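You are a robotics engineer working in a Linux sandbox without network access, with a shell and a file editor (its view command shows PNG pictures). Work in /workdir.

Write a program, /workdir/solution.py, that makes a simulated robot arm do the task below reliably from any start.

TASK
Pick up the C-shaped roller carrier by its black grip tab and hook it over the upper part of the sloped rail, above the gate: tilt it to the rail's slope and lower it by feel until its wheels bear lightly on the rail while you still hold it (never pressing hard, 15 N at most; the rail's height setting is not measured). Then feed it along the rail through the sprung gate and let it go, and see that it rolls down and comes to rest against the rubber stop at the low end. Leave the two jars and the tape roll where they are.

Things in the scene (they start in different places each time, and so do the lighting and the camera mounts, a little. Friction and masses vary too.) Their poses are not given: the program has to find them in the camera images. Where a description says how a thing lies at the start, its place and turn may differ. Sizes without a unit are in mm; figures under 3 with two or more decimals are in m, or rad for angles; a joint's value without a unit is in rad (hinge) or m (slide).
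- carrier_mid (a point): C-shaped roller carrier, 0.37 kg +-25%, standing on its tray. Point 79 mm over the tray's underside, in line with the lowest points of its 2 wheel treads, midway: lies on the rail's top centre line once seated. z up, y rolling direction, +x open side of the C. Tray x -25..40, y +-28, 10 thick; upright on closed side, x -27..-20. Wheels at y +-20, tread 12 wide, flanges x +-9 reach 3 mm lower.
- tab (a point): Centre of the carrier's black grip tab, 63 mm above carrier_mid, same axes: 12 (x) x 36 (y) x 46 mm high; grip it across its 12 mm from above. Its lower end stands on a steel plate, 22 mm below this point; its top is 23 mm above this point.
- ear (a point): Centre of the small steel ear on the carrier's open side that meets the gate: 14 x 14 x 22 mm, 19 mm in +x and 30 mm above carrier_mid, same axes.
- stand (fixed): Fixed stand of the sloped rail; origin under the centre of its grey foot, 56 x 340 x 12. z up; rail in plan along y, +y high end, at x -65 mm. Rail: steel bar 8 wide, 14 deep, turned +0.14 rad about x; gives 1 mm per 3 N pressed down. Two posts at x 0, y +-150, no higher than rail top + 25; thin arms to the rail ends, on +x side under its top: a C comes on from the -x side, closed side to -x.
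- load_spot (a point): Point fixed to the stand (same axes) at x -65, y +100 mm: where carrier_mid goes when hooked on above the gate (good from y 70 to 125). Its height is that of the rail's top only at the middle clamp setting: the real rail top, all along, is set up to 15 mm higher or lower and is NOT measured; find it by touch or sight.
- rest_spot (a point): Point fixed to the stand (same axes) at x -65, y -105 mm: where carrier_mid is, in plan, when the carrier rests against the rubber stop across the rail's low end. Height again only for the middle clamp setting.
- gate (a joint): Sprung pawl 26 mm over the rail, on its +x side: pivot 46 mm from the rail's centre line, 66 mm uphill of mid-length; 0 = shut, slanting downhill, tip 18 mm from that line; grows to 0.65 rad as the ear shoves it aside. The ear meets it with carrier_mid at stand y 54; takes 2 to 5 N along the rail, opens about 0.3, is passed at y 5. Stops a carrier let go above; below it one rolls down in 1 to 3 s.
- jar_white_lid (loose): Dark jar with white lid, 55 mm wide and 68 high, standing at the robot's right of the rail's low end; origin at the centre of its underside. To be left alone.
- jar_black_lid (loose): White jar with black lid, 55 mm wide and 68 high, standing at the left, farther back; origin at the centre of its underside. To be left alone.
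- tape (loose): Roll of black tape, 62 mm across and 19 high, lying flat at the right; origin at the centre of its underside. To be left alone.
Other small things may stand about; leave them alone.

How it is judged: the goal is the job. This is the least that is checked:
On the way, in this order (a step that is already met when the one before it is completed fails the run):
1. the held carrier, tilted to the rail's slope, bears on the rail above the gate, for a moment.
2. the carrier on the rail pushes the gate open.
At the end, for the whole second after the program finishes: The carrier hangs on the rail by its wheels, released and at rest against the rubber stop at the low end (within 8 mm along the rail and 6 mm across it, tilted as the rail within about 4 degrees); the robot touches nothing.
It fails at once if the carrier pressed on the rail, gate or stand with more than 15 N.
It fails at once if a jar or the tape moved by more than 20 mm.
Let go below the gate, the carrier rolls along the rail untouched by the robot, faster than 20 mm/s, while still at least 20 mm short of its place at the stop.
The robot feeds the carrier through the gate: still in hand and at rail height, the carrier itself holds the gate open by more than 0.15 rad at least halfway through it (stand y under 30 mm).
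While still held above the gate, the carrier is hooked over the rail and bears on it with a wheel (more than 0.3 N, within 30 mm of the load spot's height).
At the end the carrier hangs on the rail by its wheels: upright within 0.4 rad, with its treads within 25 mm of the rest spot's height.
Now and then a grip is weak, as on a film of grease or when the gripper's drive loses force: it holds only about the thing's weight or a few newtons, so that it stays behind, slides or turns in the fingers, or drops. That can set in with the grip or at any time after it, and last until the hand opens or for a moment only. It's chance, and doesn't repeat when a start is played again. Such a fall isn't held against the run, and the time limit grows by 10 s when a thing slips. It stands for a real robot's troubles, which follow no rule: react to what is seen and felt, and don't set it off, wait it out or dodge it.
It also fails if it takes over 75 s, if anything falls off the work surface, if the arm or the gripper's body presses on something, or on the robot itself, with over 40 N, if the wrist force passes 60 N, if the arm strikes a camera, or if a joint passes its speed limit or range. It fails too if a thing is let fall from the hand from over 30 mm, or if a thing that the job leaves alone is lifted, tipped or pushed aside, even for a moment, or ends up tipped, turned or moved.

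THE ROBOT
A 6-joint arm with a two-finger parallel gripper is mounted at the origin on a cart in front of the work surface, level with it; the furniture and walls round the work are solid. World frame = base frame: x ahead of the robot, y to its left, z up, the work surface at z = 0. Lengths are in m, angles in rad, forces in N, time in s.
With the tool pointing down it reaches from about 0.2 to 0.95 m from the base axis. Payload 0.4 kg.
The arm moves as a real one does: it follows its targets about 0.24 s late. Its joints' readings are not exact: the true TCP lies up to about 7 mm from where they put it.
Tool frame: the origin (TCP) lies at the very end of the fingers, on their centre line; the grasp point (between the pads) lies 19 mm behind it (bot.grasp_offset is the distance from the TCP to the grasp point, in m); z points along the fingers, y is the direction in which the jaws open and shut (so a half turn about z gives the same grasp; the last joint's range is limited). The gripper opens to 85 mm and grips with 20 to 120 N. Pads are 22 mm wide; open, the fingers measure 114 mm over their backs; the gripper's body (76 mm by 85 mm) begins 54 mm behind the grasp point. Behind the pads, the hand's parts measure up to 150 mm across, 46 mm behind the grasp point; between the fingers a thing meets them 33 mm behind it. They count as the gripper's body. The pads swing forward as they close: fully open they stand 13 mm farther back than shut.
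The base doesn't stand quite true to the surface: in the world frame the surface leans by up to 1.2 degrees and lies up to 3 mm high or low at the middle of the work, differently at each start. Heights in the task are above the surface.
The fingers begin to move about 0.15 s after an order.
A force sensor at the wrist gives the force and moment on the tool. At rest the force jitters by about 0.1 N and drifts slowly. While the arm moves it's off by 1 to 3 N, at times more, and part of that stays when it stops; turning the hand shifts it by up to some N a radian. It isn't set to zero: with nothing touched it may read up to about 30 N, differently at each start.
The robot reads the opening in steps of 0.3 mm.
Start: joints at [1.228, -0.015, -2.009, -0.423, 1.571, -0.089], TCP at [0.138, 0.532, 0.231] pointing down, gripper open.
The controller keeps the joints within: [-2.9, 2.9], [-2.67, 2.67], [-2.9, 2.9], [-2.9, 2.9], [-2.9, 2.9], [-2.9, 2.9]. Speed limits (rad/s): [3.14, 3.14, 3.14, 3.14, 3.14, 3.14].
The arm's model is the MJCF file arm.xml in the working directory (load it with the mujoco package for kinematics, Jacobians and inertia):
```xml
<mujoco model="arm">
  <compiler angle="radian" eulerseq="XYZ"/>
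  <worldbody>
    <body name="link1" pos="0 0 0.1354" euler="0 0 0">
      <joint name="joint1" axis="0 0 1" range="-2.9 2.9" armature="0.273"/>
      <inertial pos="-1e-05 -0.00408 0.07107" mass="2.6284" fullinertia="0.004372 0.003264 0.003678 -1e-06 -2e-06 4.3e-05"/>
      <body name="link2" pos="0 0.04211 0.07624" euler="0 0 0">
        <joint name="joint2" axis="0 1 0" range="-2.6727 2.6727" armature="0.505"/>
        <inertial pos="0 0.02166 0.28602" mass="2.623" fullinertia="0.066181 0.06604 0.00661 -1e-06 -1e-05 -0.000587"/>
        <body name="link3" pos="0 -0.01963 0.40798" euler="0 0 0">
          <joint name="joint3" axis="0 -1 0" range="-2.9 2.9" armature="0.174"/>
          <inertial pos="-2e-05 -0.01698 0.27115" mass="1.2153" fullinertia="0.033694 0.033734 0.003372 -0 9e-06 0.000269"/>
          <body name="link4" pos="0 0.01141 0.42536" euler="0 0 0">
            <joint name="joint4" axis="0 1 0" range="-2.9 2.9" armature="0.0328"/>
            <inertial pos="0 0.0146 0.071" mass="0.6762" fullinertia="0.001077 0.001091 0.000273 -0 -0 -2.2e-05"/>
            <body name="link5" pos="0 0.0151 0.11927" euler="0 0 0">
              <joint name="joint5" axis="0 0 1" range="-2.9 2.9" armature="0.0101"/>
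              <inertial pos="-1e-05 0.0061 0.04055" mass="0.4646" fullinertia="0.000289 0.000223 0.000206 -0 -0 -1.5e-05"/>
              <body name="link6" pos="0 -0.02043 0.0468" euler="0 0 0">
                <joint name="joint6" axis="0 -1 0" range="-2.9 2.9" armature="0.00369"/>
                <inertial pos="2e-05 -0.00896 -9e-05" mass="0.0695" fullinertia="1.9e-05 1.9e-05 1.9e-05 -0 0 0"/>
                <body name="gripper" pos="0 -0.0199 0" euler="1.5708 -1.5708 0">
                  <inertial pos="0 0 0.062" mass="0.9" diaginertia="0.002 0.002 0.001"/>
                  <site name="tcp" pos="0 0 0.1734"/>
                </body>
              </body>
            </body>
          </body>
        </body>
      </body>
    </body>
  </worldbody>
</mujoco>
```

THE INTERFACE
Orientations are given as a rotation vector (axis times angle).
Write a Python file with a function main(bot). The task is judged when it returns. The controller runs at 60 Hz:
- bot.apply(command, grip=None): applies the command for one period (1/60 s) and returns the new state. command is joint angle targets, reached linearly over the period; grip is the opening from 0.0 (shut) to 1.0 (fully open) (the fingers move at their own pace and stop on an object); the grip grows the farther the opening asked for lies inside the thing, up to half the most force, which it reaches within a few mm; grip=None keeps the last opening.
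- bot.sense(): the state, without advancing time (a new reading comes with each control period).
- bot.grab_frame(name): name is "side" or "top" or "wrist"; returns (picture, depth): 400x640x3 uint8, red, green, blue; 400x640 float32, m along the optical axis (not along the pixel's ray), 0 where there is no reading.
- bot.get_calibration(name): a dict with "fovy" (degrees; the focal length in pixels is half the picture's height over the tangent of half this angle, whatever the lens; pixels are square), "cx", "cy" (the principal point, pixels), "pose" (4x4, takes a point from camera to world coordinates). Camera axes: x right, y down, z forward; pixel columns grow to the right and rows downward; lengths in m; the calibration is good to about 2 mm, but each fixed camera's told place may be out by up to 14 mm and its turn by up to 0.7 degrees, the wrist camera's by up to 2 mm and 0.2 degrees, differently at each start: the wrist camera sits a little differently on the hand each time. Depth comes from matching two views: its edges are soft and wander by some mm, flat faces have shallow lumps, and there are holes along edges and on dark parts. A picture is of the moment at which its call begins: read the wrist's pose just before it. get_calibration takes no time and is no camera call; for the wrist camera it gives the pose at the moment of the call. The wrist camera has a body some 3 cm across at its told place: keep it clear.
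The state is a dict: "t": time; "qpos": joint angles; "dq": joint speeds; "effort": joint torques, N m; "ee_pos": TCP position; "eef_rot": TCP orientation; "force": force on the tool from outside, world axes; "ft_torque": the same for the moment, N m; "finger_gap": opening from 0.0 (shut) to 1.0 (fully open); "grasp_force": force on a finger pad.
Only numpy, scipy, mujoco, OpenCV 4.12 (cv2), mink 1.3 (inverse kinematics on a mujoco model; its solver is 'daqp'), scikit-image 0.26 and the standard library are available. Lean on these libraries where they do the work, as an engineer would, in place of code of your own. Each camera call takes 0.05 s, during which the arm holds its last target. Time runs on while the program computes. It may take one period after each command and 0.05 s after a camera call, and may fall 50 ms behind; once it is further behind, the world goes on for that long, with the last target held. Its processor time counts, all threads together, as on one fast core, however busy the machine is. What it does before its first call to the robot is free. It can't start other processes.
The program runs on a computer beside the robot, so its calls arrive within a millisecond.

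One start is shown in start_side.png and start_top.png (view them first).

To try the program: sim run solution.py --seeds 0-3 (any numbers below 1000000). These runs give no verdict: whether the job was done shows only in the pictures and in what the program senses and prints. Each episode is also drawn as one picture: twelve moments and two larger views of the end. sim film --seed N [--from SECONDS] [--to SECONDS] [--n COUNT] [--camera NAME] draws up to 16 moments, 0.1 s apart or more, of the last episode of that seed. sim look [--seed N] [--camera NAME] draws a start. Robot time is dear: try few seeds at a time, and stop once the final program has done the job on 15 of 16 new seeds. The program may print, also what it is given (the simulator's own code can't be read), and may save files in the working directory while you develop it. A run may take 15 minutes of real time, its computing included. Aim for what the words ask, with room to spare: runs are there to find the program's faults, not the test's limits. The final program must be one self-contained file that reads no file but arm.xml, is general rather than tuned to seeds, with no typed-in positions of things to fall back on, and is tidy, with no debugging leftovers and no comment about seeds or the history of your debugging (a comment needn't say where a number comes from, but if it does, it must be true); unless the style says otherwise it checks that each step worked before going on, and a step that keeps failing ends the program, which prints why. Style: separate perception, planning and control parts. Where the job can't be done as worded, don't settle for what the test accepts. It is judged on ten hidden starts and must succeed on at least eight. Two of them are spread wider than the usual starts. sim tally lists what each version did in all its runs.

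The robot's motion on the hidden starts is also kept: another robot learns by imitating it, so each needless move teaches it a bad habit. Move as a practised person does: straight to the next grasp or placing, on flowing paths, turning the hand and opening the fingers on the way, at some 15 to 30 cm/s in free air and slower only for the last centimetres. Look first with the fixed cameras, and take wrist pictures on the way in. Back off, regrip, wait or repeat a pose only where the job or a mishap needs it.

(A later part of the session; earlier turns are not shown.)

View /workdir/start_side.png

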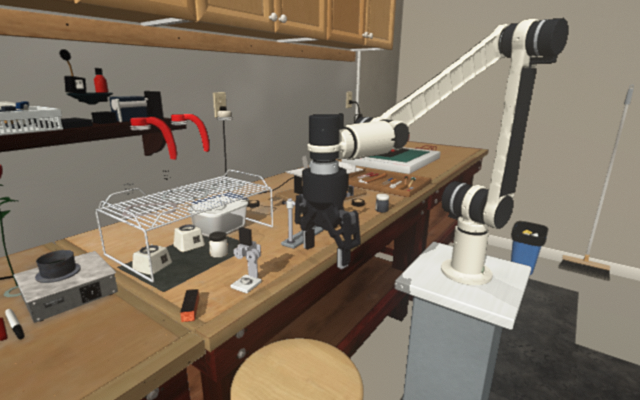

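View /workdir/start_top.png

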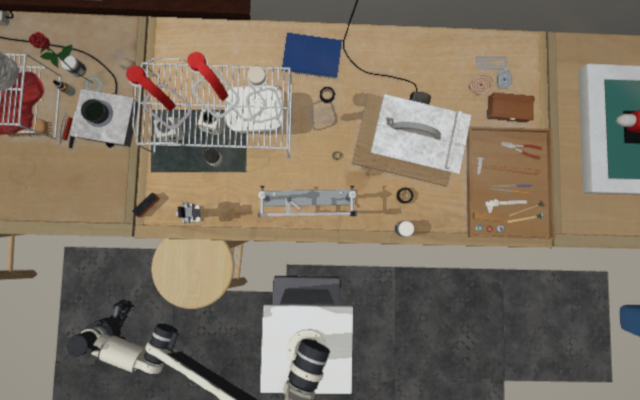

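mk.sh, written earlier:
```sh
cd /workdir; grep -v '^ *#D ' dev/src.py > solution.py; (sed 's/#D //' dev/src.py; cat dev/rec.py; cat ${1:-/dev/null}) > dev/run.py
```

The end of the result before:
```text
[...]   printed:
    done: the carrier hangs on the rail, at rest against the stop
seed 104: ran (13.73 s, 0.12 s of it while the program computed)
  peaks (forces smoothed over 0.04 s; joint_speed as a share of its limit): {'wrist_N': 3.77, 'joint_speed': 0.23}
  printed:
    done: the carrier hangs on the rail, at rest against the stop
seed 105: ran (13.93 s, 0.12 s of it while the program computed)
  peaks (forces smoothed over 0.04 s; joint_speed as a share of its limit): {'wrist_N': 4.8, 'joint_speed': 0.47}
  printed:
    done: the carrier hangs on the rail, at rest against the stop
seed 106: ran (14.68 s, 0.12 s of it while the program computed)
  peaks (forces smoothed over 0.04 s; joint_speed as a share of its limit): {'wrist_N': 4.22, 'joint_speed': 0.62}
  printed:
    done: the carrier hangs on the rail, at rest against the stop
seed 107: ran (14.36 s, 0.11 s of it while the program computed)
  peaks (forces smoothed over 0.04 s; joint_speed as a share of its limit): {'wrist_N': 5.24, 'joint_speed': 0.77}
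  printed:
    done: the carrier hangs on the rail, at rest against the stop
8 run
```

```bash
cd /workdir; sim run solution.py --seeds 108-115 | grep -v 'drawn\|printed'; python - <<'E'
import cv2,glob,numpy as np,os
ims=[]
for s in range(100,116):
    f=max(glob.glob('pics/film_*_%d.png'%s),key=os.path.getmtime);im=cv2.imread(f)[675:]
    t=cv2.resize(np.hstack([im[:,120:480],im[110:340,740:1060].repeat(2,0).repeat(2,1)[:im.shape[0]]]),None,fx=.5,fy=.5,interpolation=cv2.INTER_AREA);cv2.putText(t,str(s),(4,18),0,.6,(0,0,255),2);ims.append(t)
cv2.imwrite('dev/a.png',np.vstack([np.hstack(ims[i:i+4]) for i in range(0,16,4)]))
E
sim film --seed 108 --from 6.5 --to 14 --n 16 --camera wrist
```

View /workdir/dev/a.png

```text
seed 108: ran (17.86 s, 0.16 s of it while the program computed)
  peaks (forces smoothed over 0.04 s; joint_speed as a share of its limit): {'wrist_N': 4.74, 'joint_speed': 0.27}
    3.5 s: the grip has gone weak
    5.8 s: the grip has gone weak
    done: the carrier hangs on the rail, at rest against the stop
seed 109: ran (13.87 s, 0.16 s of it while the program computed)
  peaks (forces smoothed over 0.04 s; joint_speed as a share of its limit): {'wrist_N': 3.95, 'joint_speed': 0.48}
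    done: the carrier hangs on the rail, at rest against the stop
seed 110: ran (14.31 s, 0.12 s of it while the program computed)
  peaks (forces smoothed over 0.04 s; joint_speed as a share of its limit): {'wrist_N': 5.15, 'joint_speed': 0.68}
    done: the carrier hangs on the rail, at rest against the stop
seed 111: ran (18.86 s, 0.16 s of it while the program computed)
  peaks (forces smoothed over 0.04 s; joint_speed as a share of its limit): {'wrist_N': 4.52, 'joint_speed': 0.72}
    3.4 s: the grip has gone weak
    5.5 s: the grip has gone weak
    done: the carrier hangs on the rail, at rest against the stop
seed 112: ran (14.04 s, 0.12 s of it while the program computed)
  peaks (forces smoothed over 0.04 s; joint_speed as a share of its limit): {'wrist_N': 4.26, 'joint_speed': 0.43}
    done: the carrier hangs on the rail, at rest against the stop
seed 113: ran (14.04 s, 0.12 s of it while the program computed)
  peaks (forces smoothed over 0.04 s; joint_speed as a share of its limit): {'wrist_N': 4.57, 'joint_speed': 0.72}
    done: the carrier hangs on the rail, at rest against the stop
seed 114: ran (16.27 s, 0.12 s of it while the program computed)
  peaks (forces smoothed over 0.04 s; joint_speed as a share of its limit): {'wrist_N': 5.03, 'joint_speed': 0.71}
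    done: the carrier hangs on the rail, at rest against the stop
seed 115: ran (14.78 s, 0.12 s of it while the program computed)
  peaks (forces smoothed over 0.04 s; joint_speed as a share of its limit): {'wrist_N': 4.42, 'joint_speed': 0.89}
    done: the carrier hangs on the rail, at rest against the stop
8 run
picture: /workdir/pics/part_1_108.png
```

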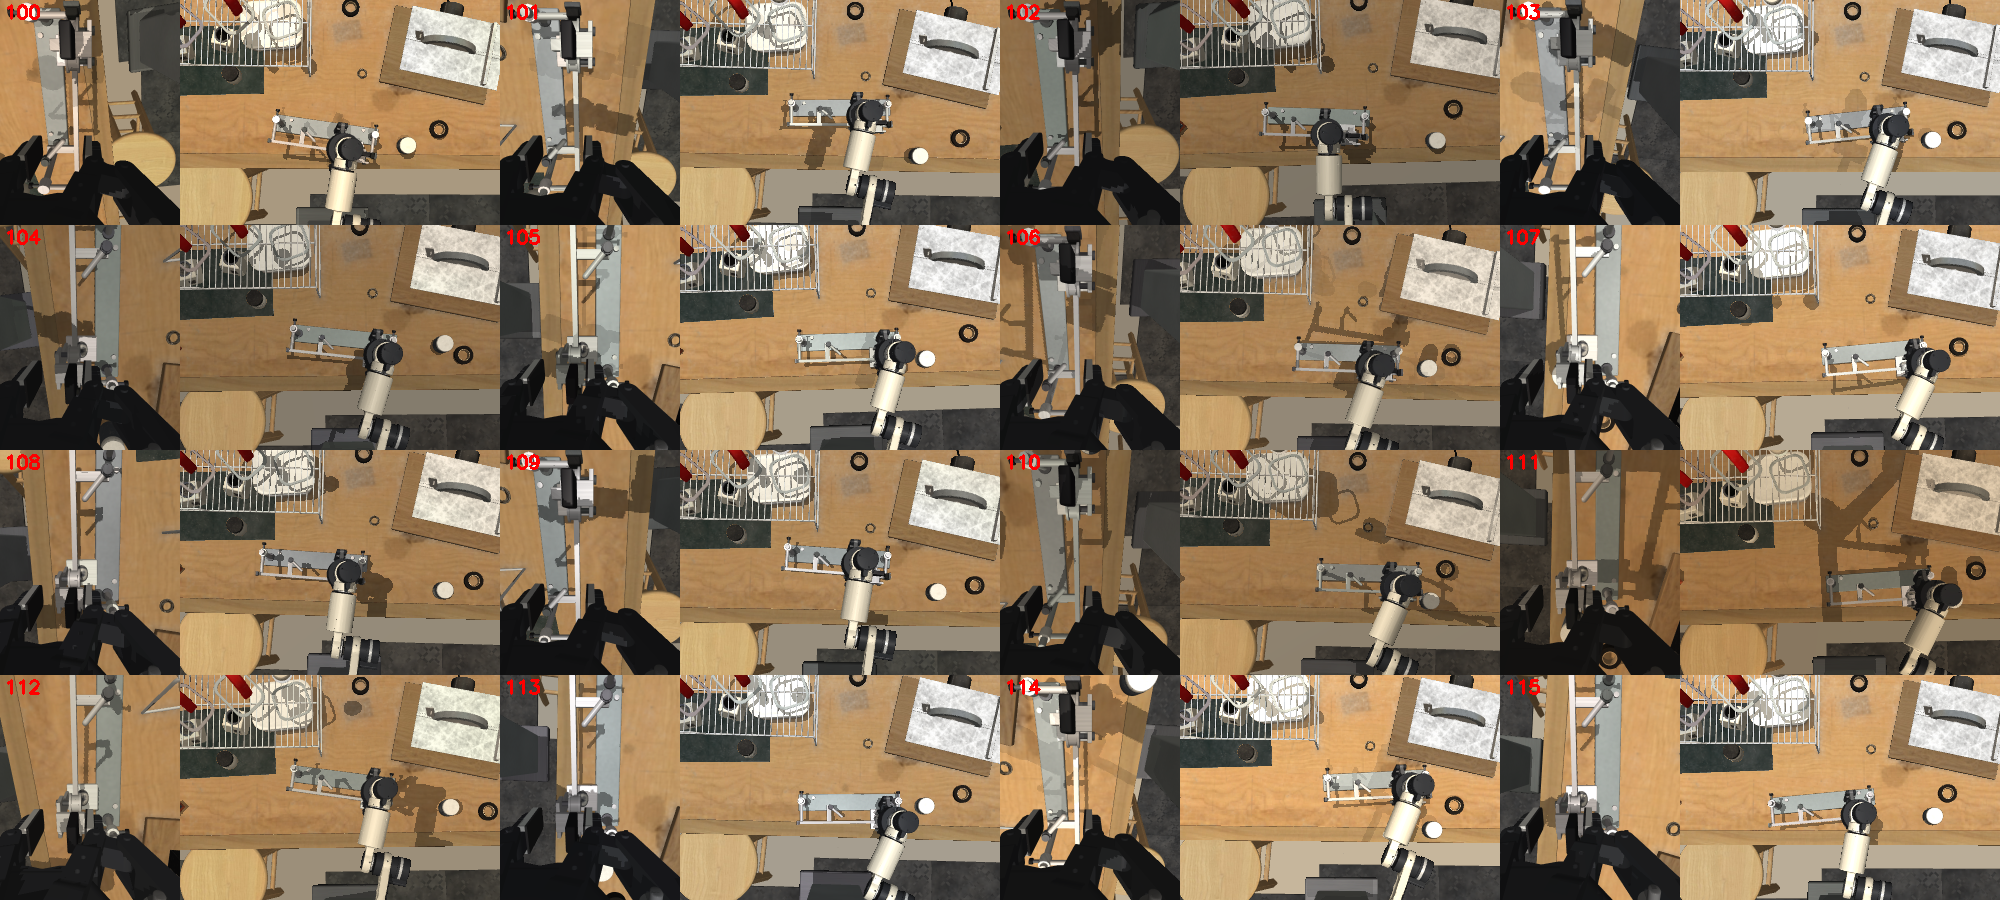

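View /workdir/pics/part_1_108.png

```bash
cd /workdir; sim tally | tail -8; rm -f dev/*.pkl; grep -n 'open(\|from_xml\|print(' solution.py; wc -l solution.py
```

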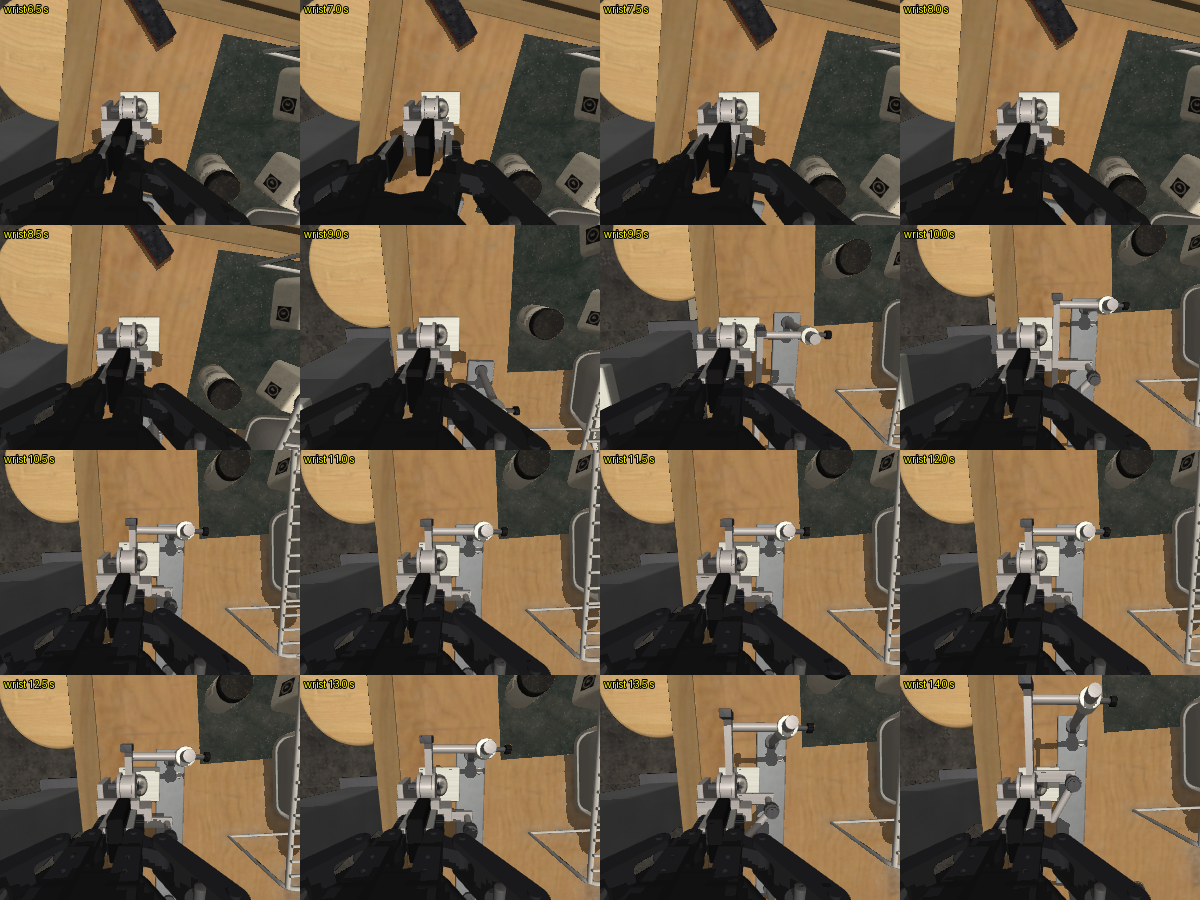

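```text
version 19, dev/run.py: 1 runs, on seeds 18; peak wrist force 5 N, highest fall 11 mm, largest shift of a thing to be left alone 0 mm
version 20, dev/run.py: 1 runs, on seeds 19; peak wrist force 4 N, highest fall 0 mm, largest shift of a thing to be left alone 0 mm
version 21, dev/run.py: 4 runs, on seeds 0,3,20-21; peak wrist force 5 N, highest fall 544 mm, largest shift of a thing to be left alone 0 mm
version 22, dev/run.py: 4 runs, on seeds 0,3,20-21; peak wrist force 10 N, highest fall 878 mm, largest shift of a thing to be left alone 0 mm
version 23, dev/run.py: 1 runs, on seeds 22; peak wrist force 4 N, highest fall 0 mm, largest shift of a thing to be left alone 0 mm
version 24, dev/run.py: 2 runs, on seeds 0,21; peak wrist force 5 N, highest fall 60 mm, largest shift of a thing to be left alone 0 mm
version 25, dev/run.py: 2 runs, on seeds 16,22; peak wrist force 7 N, highest fall 0 mm, largest shift of a thing to be left alone 0 mm
version 26, solution.py as it stands: 16 runs, on seeds 100-115; peak wrist force 5 N, highest fall 0 mm, largest shift of a thing to be left alone 1 mm
591:        self.model = mujoco.MjModel.from_xml_path("arm.xml")
889:                print(f"{self.arm.state['t']:.1f} s: {mishap}")
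1095:                print("the treads are not down on the rail; trying again")
1209:                print(f"{arm.state['t']:.1f} s: {mishap}")
1343:        print("done: the carrier hangs on the rail, at rest against the stop")
1345:        print(f"stopped: {failure}")
1345 solution.py
```

```bash
cd /workdir; sim tally | cut -c1-200; sim tally --help; grep -c '' solution.py; grep -E '^(def|class) |^    def ' solution.py | sort | uniq -d; python - <<'E'
import cv2,glob,numpy as np,os
ims=[]
for s in range(100,116):
    f=max(glob.glob('pics/film_*_%d.png'%s),key=os.path.getmtime);im=cv2.imread(f)[675:,600:]
    t=cv2.resize(im[120:310,90:480],None,fx=1.25,fy=1.25,interpolation=cv2.INTER_CUBIC);cv2.putText(t,str(s),(4,18),0,.6,(0,0,255),2);ims.append(t)
cv2.imwrite('dev/a.png',np.vstack([np.hstack(ims[i:i+4]) for i in range(0,16,4)]))
E
```

View /workdir/dev/a.png

```text
versions 1-14: 44 runs
version 15, dev/run.py: 1 runs, on seeds 10; peak wrist force 32 N, highest fall 36 mm, largest shift of a thing to be left alone 0 mm
version 16, dev/run.py: 1 runs, on seeds 11; peak wrist force 6 N, highest fall 4 mm, largest shift of a thing to be left alone 0 mm
version 17, dev/run.py: 1 runs, on seeds 10; peak wrist force 6 N, highest fall 0 mm, largest shift of a thing to be left alone 0 mm
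version 18, dev/run.py: 8 runs, on seeds 5,10,12-17; peak wrist force 5 N, highest fall 0 mm, largest shift of a thing to be left alone 0 mm
version 19, dev/run.py: 1 runs, on seeds 18; peak wrist force 5 N, highest fall 11 mm, largest shift of a thing to be left alone 0 mm
version 20, dev/run.py: 1 runs, on seeds 19; peak wrist force 4 N, highest fall 0 mm, largest shift of a thing to be left alone 0 mm
version 21, dev/run.py: 4 runs, on seeds 0,3,20-21; peak wrist force 5 N, highest fall 544 mm, largest shift of a thing to be left alone 0 mm
version 22, dev/run.py: 4 runs, on seeds 0,3,20-21; peak wrist force 10 N, highest fall 878 mm, largest shift of a thing to be left alone 0 mm
version 23, dev/run.py: 1 runs, on seeds 22; peak wrist force 4 N, highest fall 0 mm, largest shift of a thing to be left alone 0 mm
version 24, dev/run.py: 2 runs, on seeds 0,21; peak wrist force 5 N, highest fall 60 mm, largest shift of a thing to be left alone 0 mm
version 25, dev/run.py: 2 runs, on seeds 16,22; peak wrist force 7 N, highest fall 0 mm, largest shift of a thing to be left alone 0 mm
version 26, solution.py as it stands: 16 runs, on seeds 100-115; peak wrist force 5 N, highest fall 0 mm, largest shift of a thing to be left alone 1 mm
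usage: sim tally [-h] [program]

positional arguments:
  program

options:
  -h, --help  show this help message and exit
1345
    def __init__(self, bot):
```

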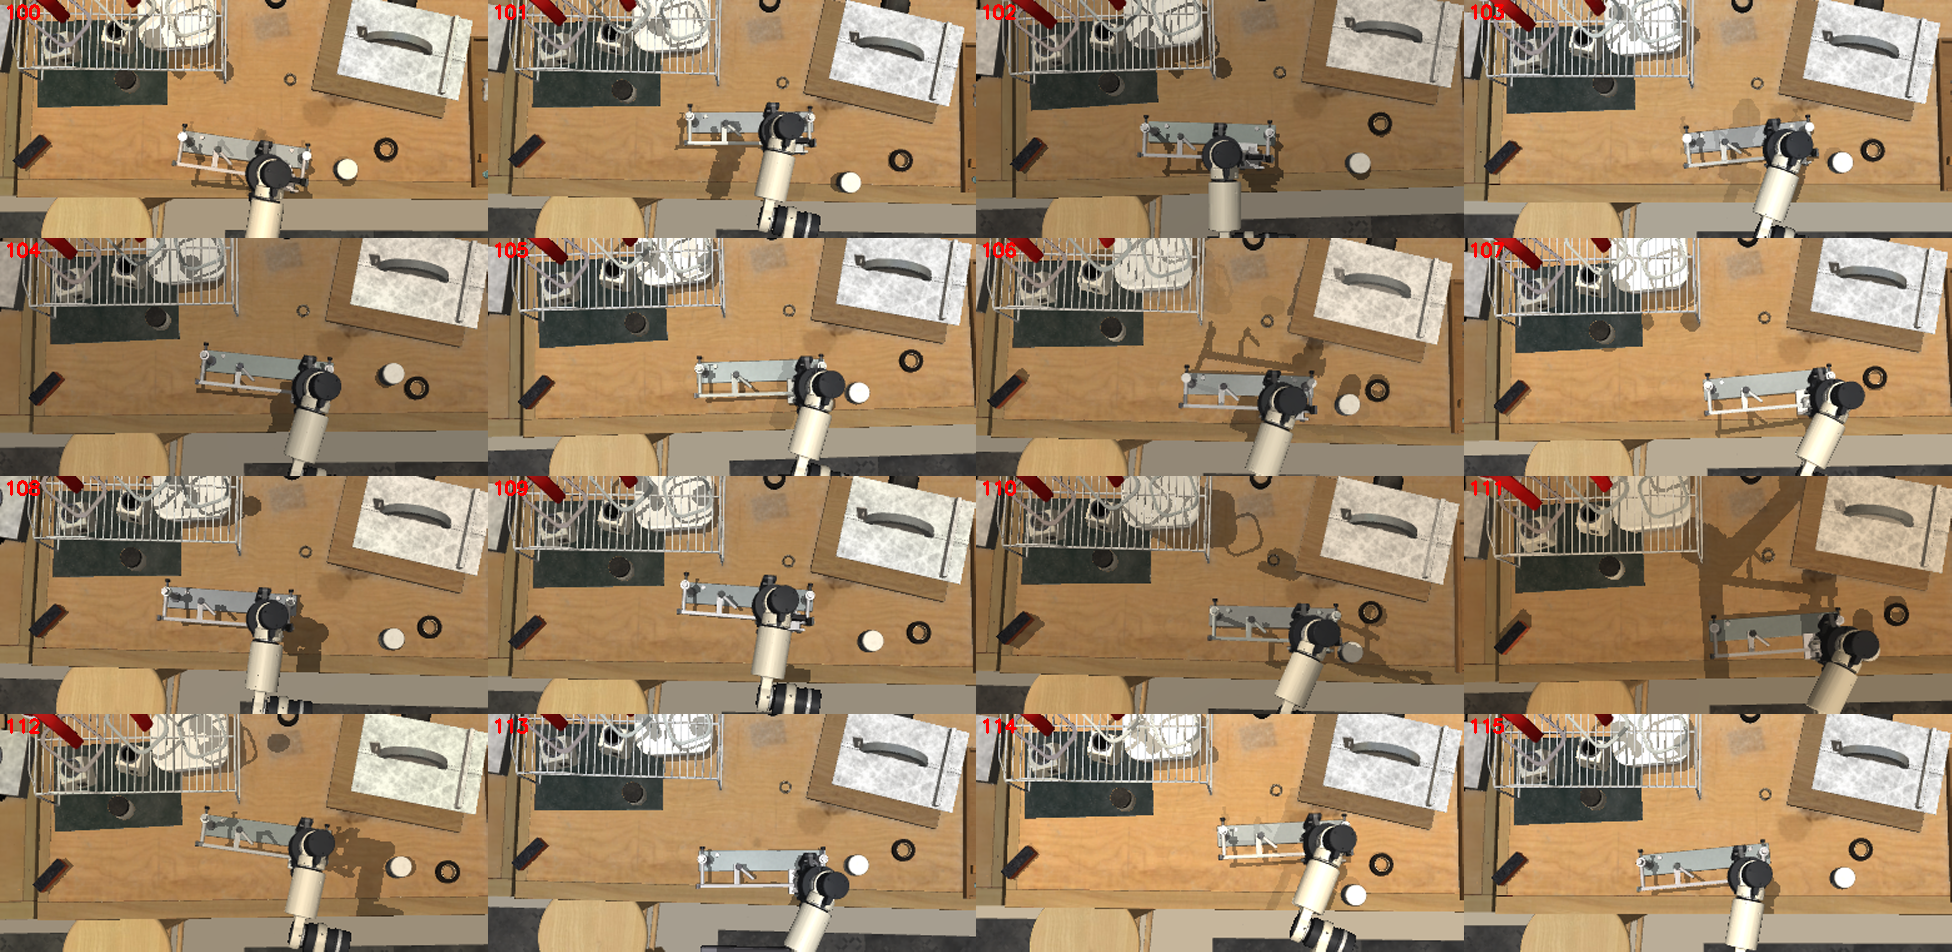

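```bash
cd /workdir; cat > dev/idle.py <<'E'
def main(bot):
    q = bot.sense()["qpos"]
    for _ in range(30):
        bot.apply(q)
E
sim run dev/idle.py --seeds 100-115 >/dev/null; sim tally | tail -2
```

```text
version 26, solution.py as it stands: 16 runs, on seeds 100-115; peak wrist force 5 N, highest fall 0 mm, largest shift of a thing to be left alone 1 mm
version 27, dev/idle.py: 16 runs, on seeds 100-115; peak wrist force 1 N, highest fall 0 mm, largest shift of a thing to be left alone 0 mm
```

```bash
cd /workdir; for s in $(seq 100 115); do sim look --seed $s --camera top; done > dev/looks.txt; head -2 dev/looks.txt; python - <<'E'
import cv2,re,numpy as np
ims=[]
for s,f in zip(range(100,116),re.findall(r'(/\S+png)',open('dev/looks.txt').read())):
    im=cv2.imread(f);k=im.shape[1]/640
    t=cv2.resize(im[int(125*k):int(255*k),int(130*k):int(450*k)],(640,260),interpolation=cv2.INTER_CUBIC);cv2.putText(t,str(s),(4,18),0,.6,(0,0,255),2);ims.append(t)
ims+=[ims[0]*0]*2
cv2.imwrite('dev/a.png',np.vstack([np.hstack(ims[i:i+3]) for i in range(0,18,3)]))
E
```

View /workdir/dev/a.png

```text
picture: /workdir/pics/look_1.png
picture: /workdir/pics/look_2.png
```

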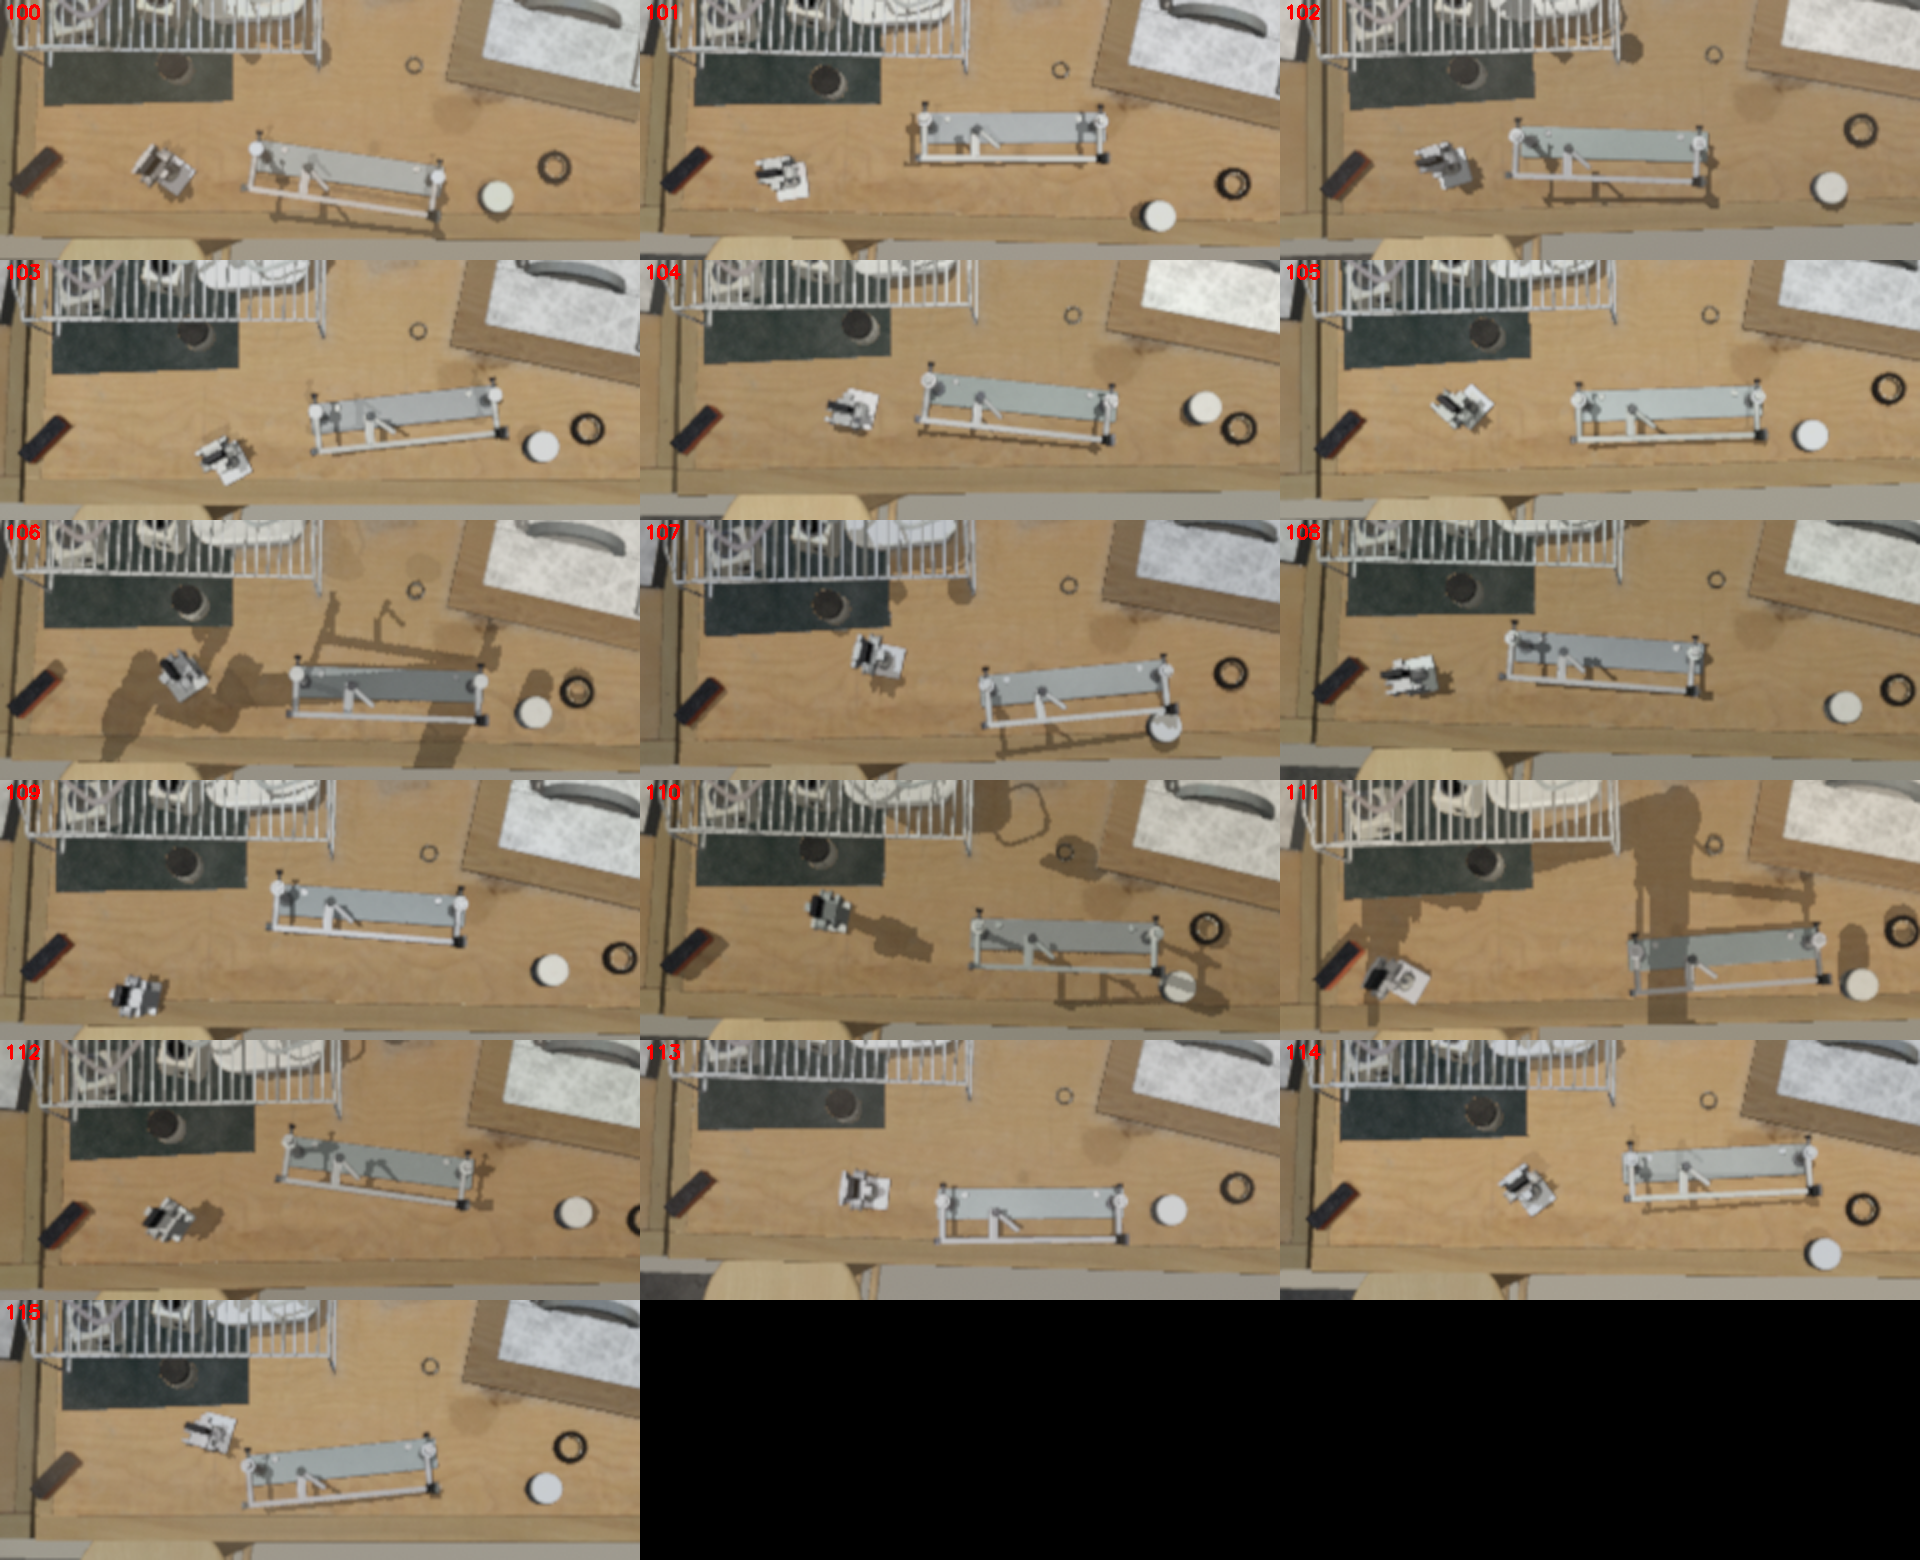

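```bash
cd /workdir; cat > dev/i.py <<'E'
_chk=Job.check_rest
def _c(self):
    for b in self.surroundings.low_things:
        p=to_local(self.rail,to_world(self.surface,b[b[:,2]>b[:,2].max()-.012].mean(0)))
        if np.linalg.norm(p)<.3: print('LOW THING top centre in rail frame',(p*1e3).round())
    _chk(self)
Job.check_rest=_c
E
sh dev/mk.sh dev/i.py; sim run dev/run.py --seeds 107 | grep -E 'seed|LOW|rest|peaks'; sim tally | tail -3; rm -f dev/*.pkl; sim film --seed 107 --from 11.4 --to 14 --n 6 --camera side
```

```text
seed 107: ran (14.15 s, 0.12 s of it while the program computed)
  peaks (forces smoothed over 0.04 s; joint_speed as a share of its limit): {'wrist_N': 5.22, 'joint_speed': 0.77}
    rest 12.8 [   0.8 -106.3   -1.3] [-0.   0.1 -0. ]
    done: the carrier hangs on the rail, at rest against the stop
seed 107 drawn, picture: /workdir/pics/film_103_107.png
version 26, solution.py as it stands: 16 runs, on seeds 100-115; peak wrist force 5 N, highest fall 0 mm, largest shift of a thing to be left alone 1 mm
version 27, dev/idle.py: 16 runs, on seeds 100-115; peak wrist force 1 N, highest fall 0 mm, largest shift of a thing to be left alone 0 mm
version 28, dev/run.py: 1 runs, on seeds 107; peak wrist force 5 N, highest fall 0 mm, largest shift of a thing to be left alone 1 mm
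picture: /workdir/pics/part_2_107.png
```

```bash
cd /workdir; sed -i 's/range(30)/range(800)/' dev/idle.py; cp pics/part_2_107.png dev/b.png; sim run dev/idle.py --seeds 107 >/dev/null; sim tally | tail -1; python - <<'E'
import cv2
im=cv2.imread('dev/b.png');print(im.shape)
E
```

View /workdir/pics/film_103_107.png

```text
version 29, dev/idle.py: 1 runs, on seeds 107; peak wrist force 0 N, highest fall 0 mm, largest shift of a thing to be left alone 0 mm
(600, 1200, 3)
```

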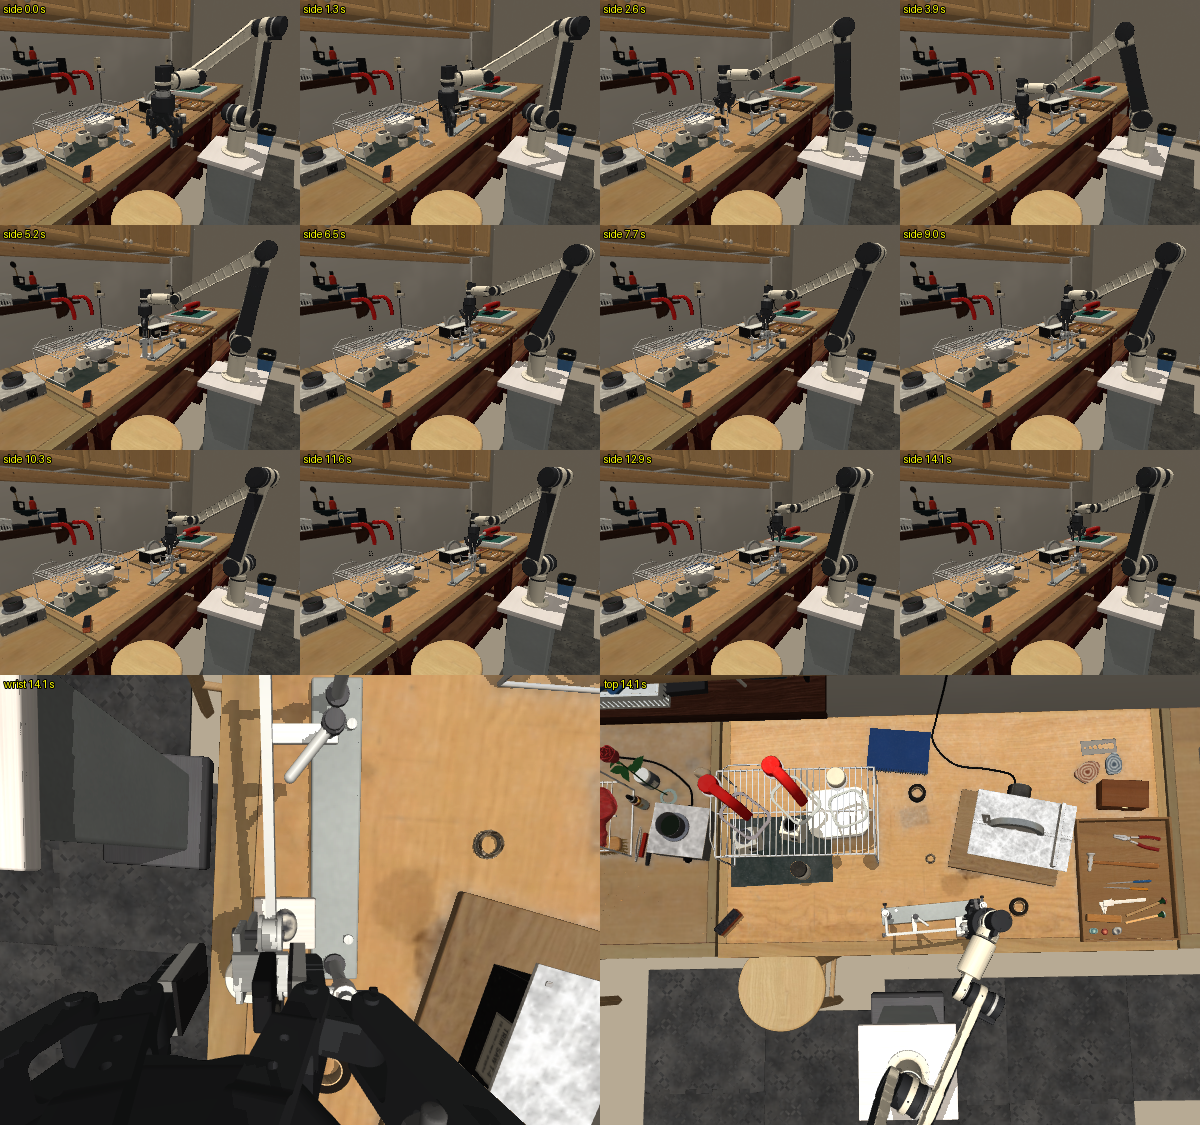

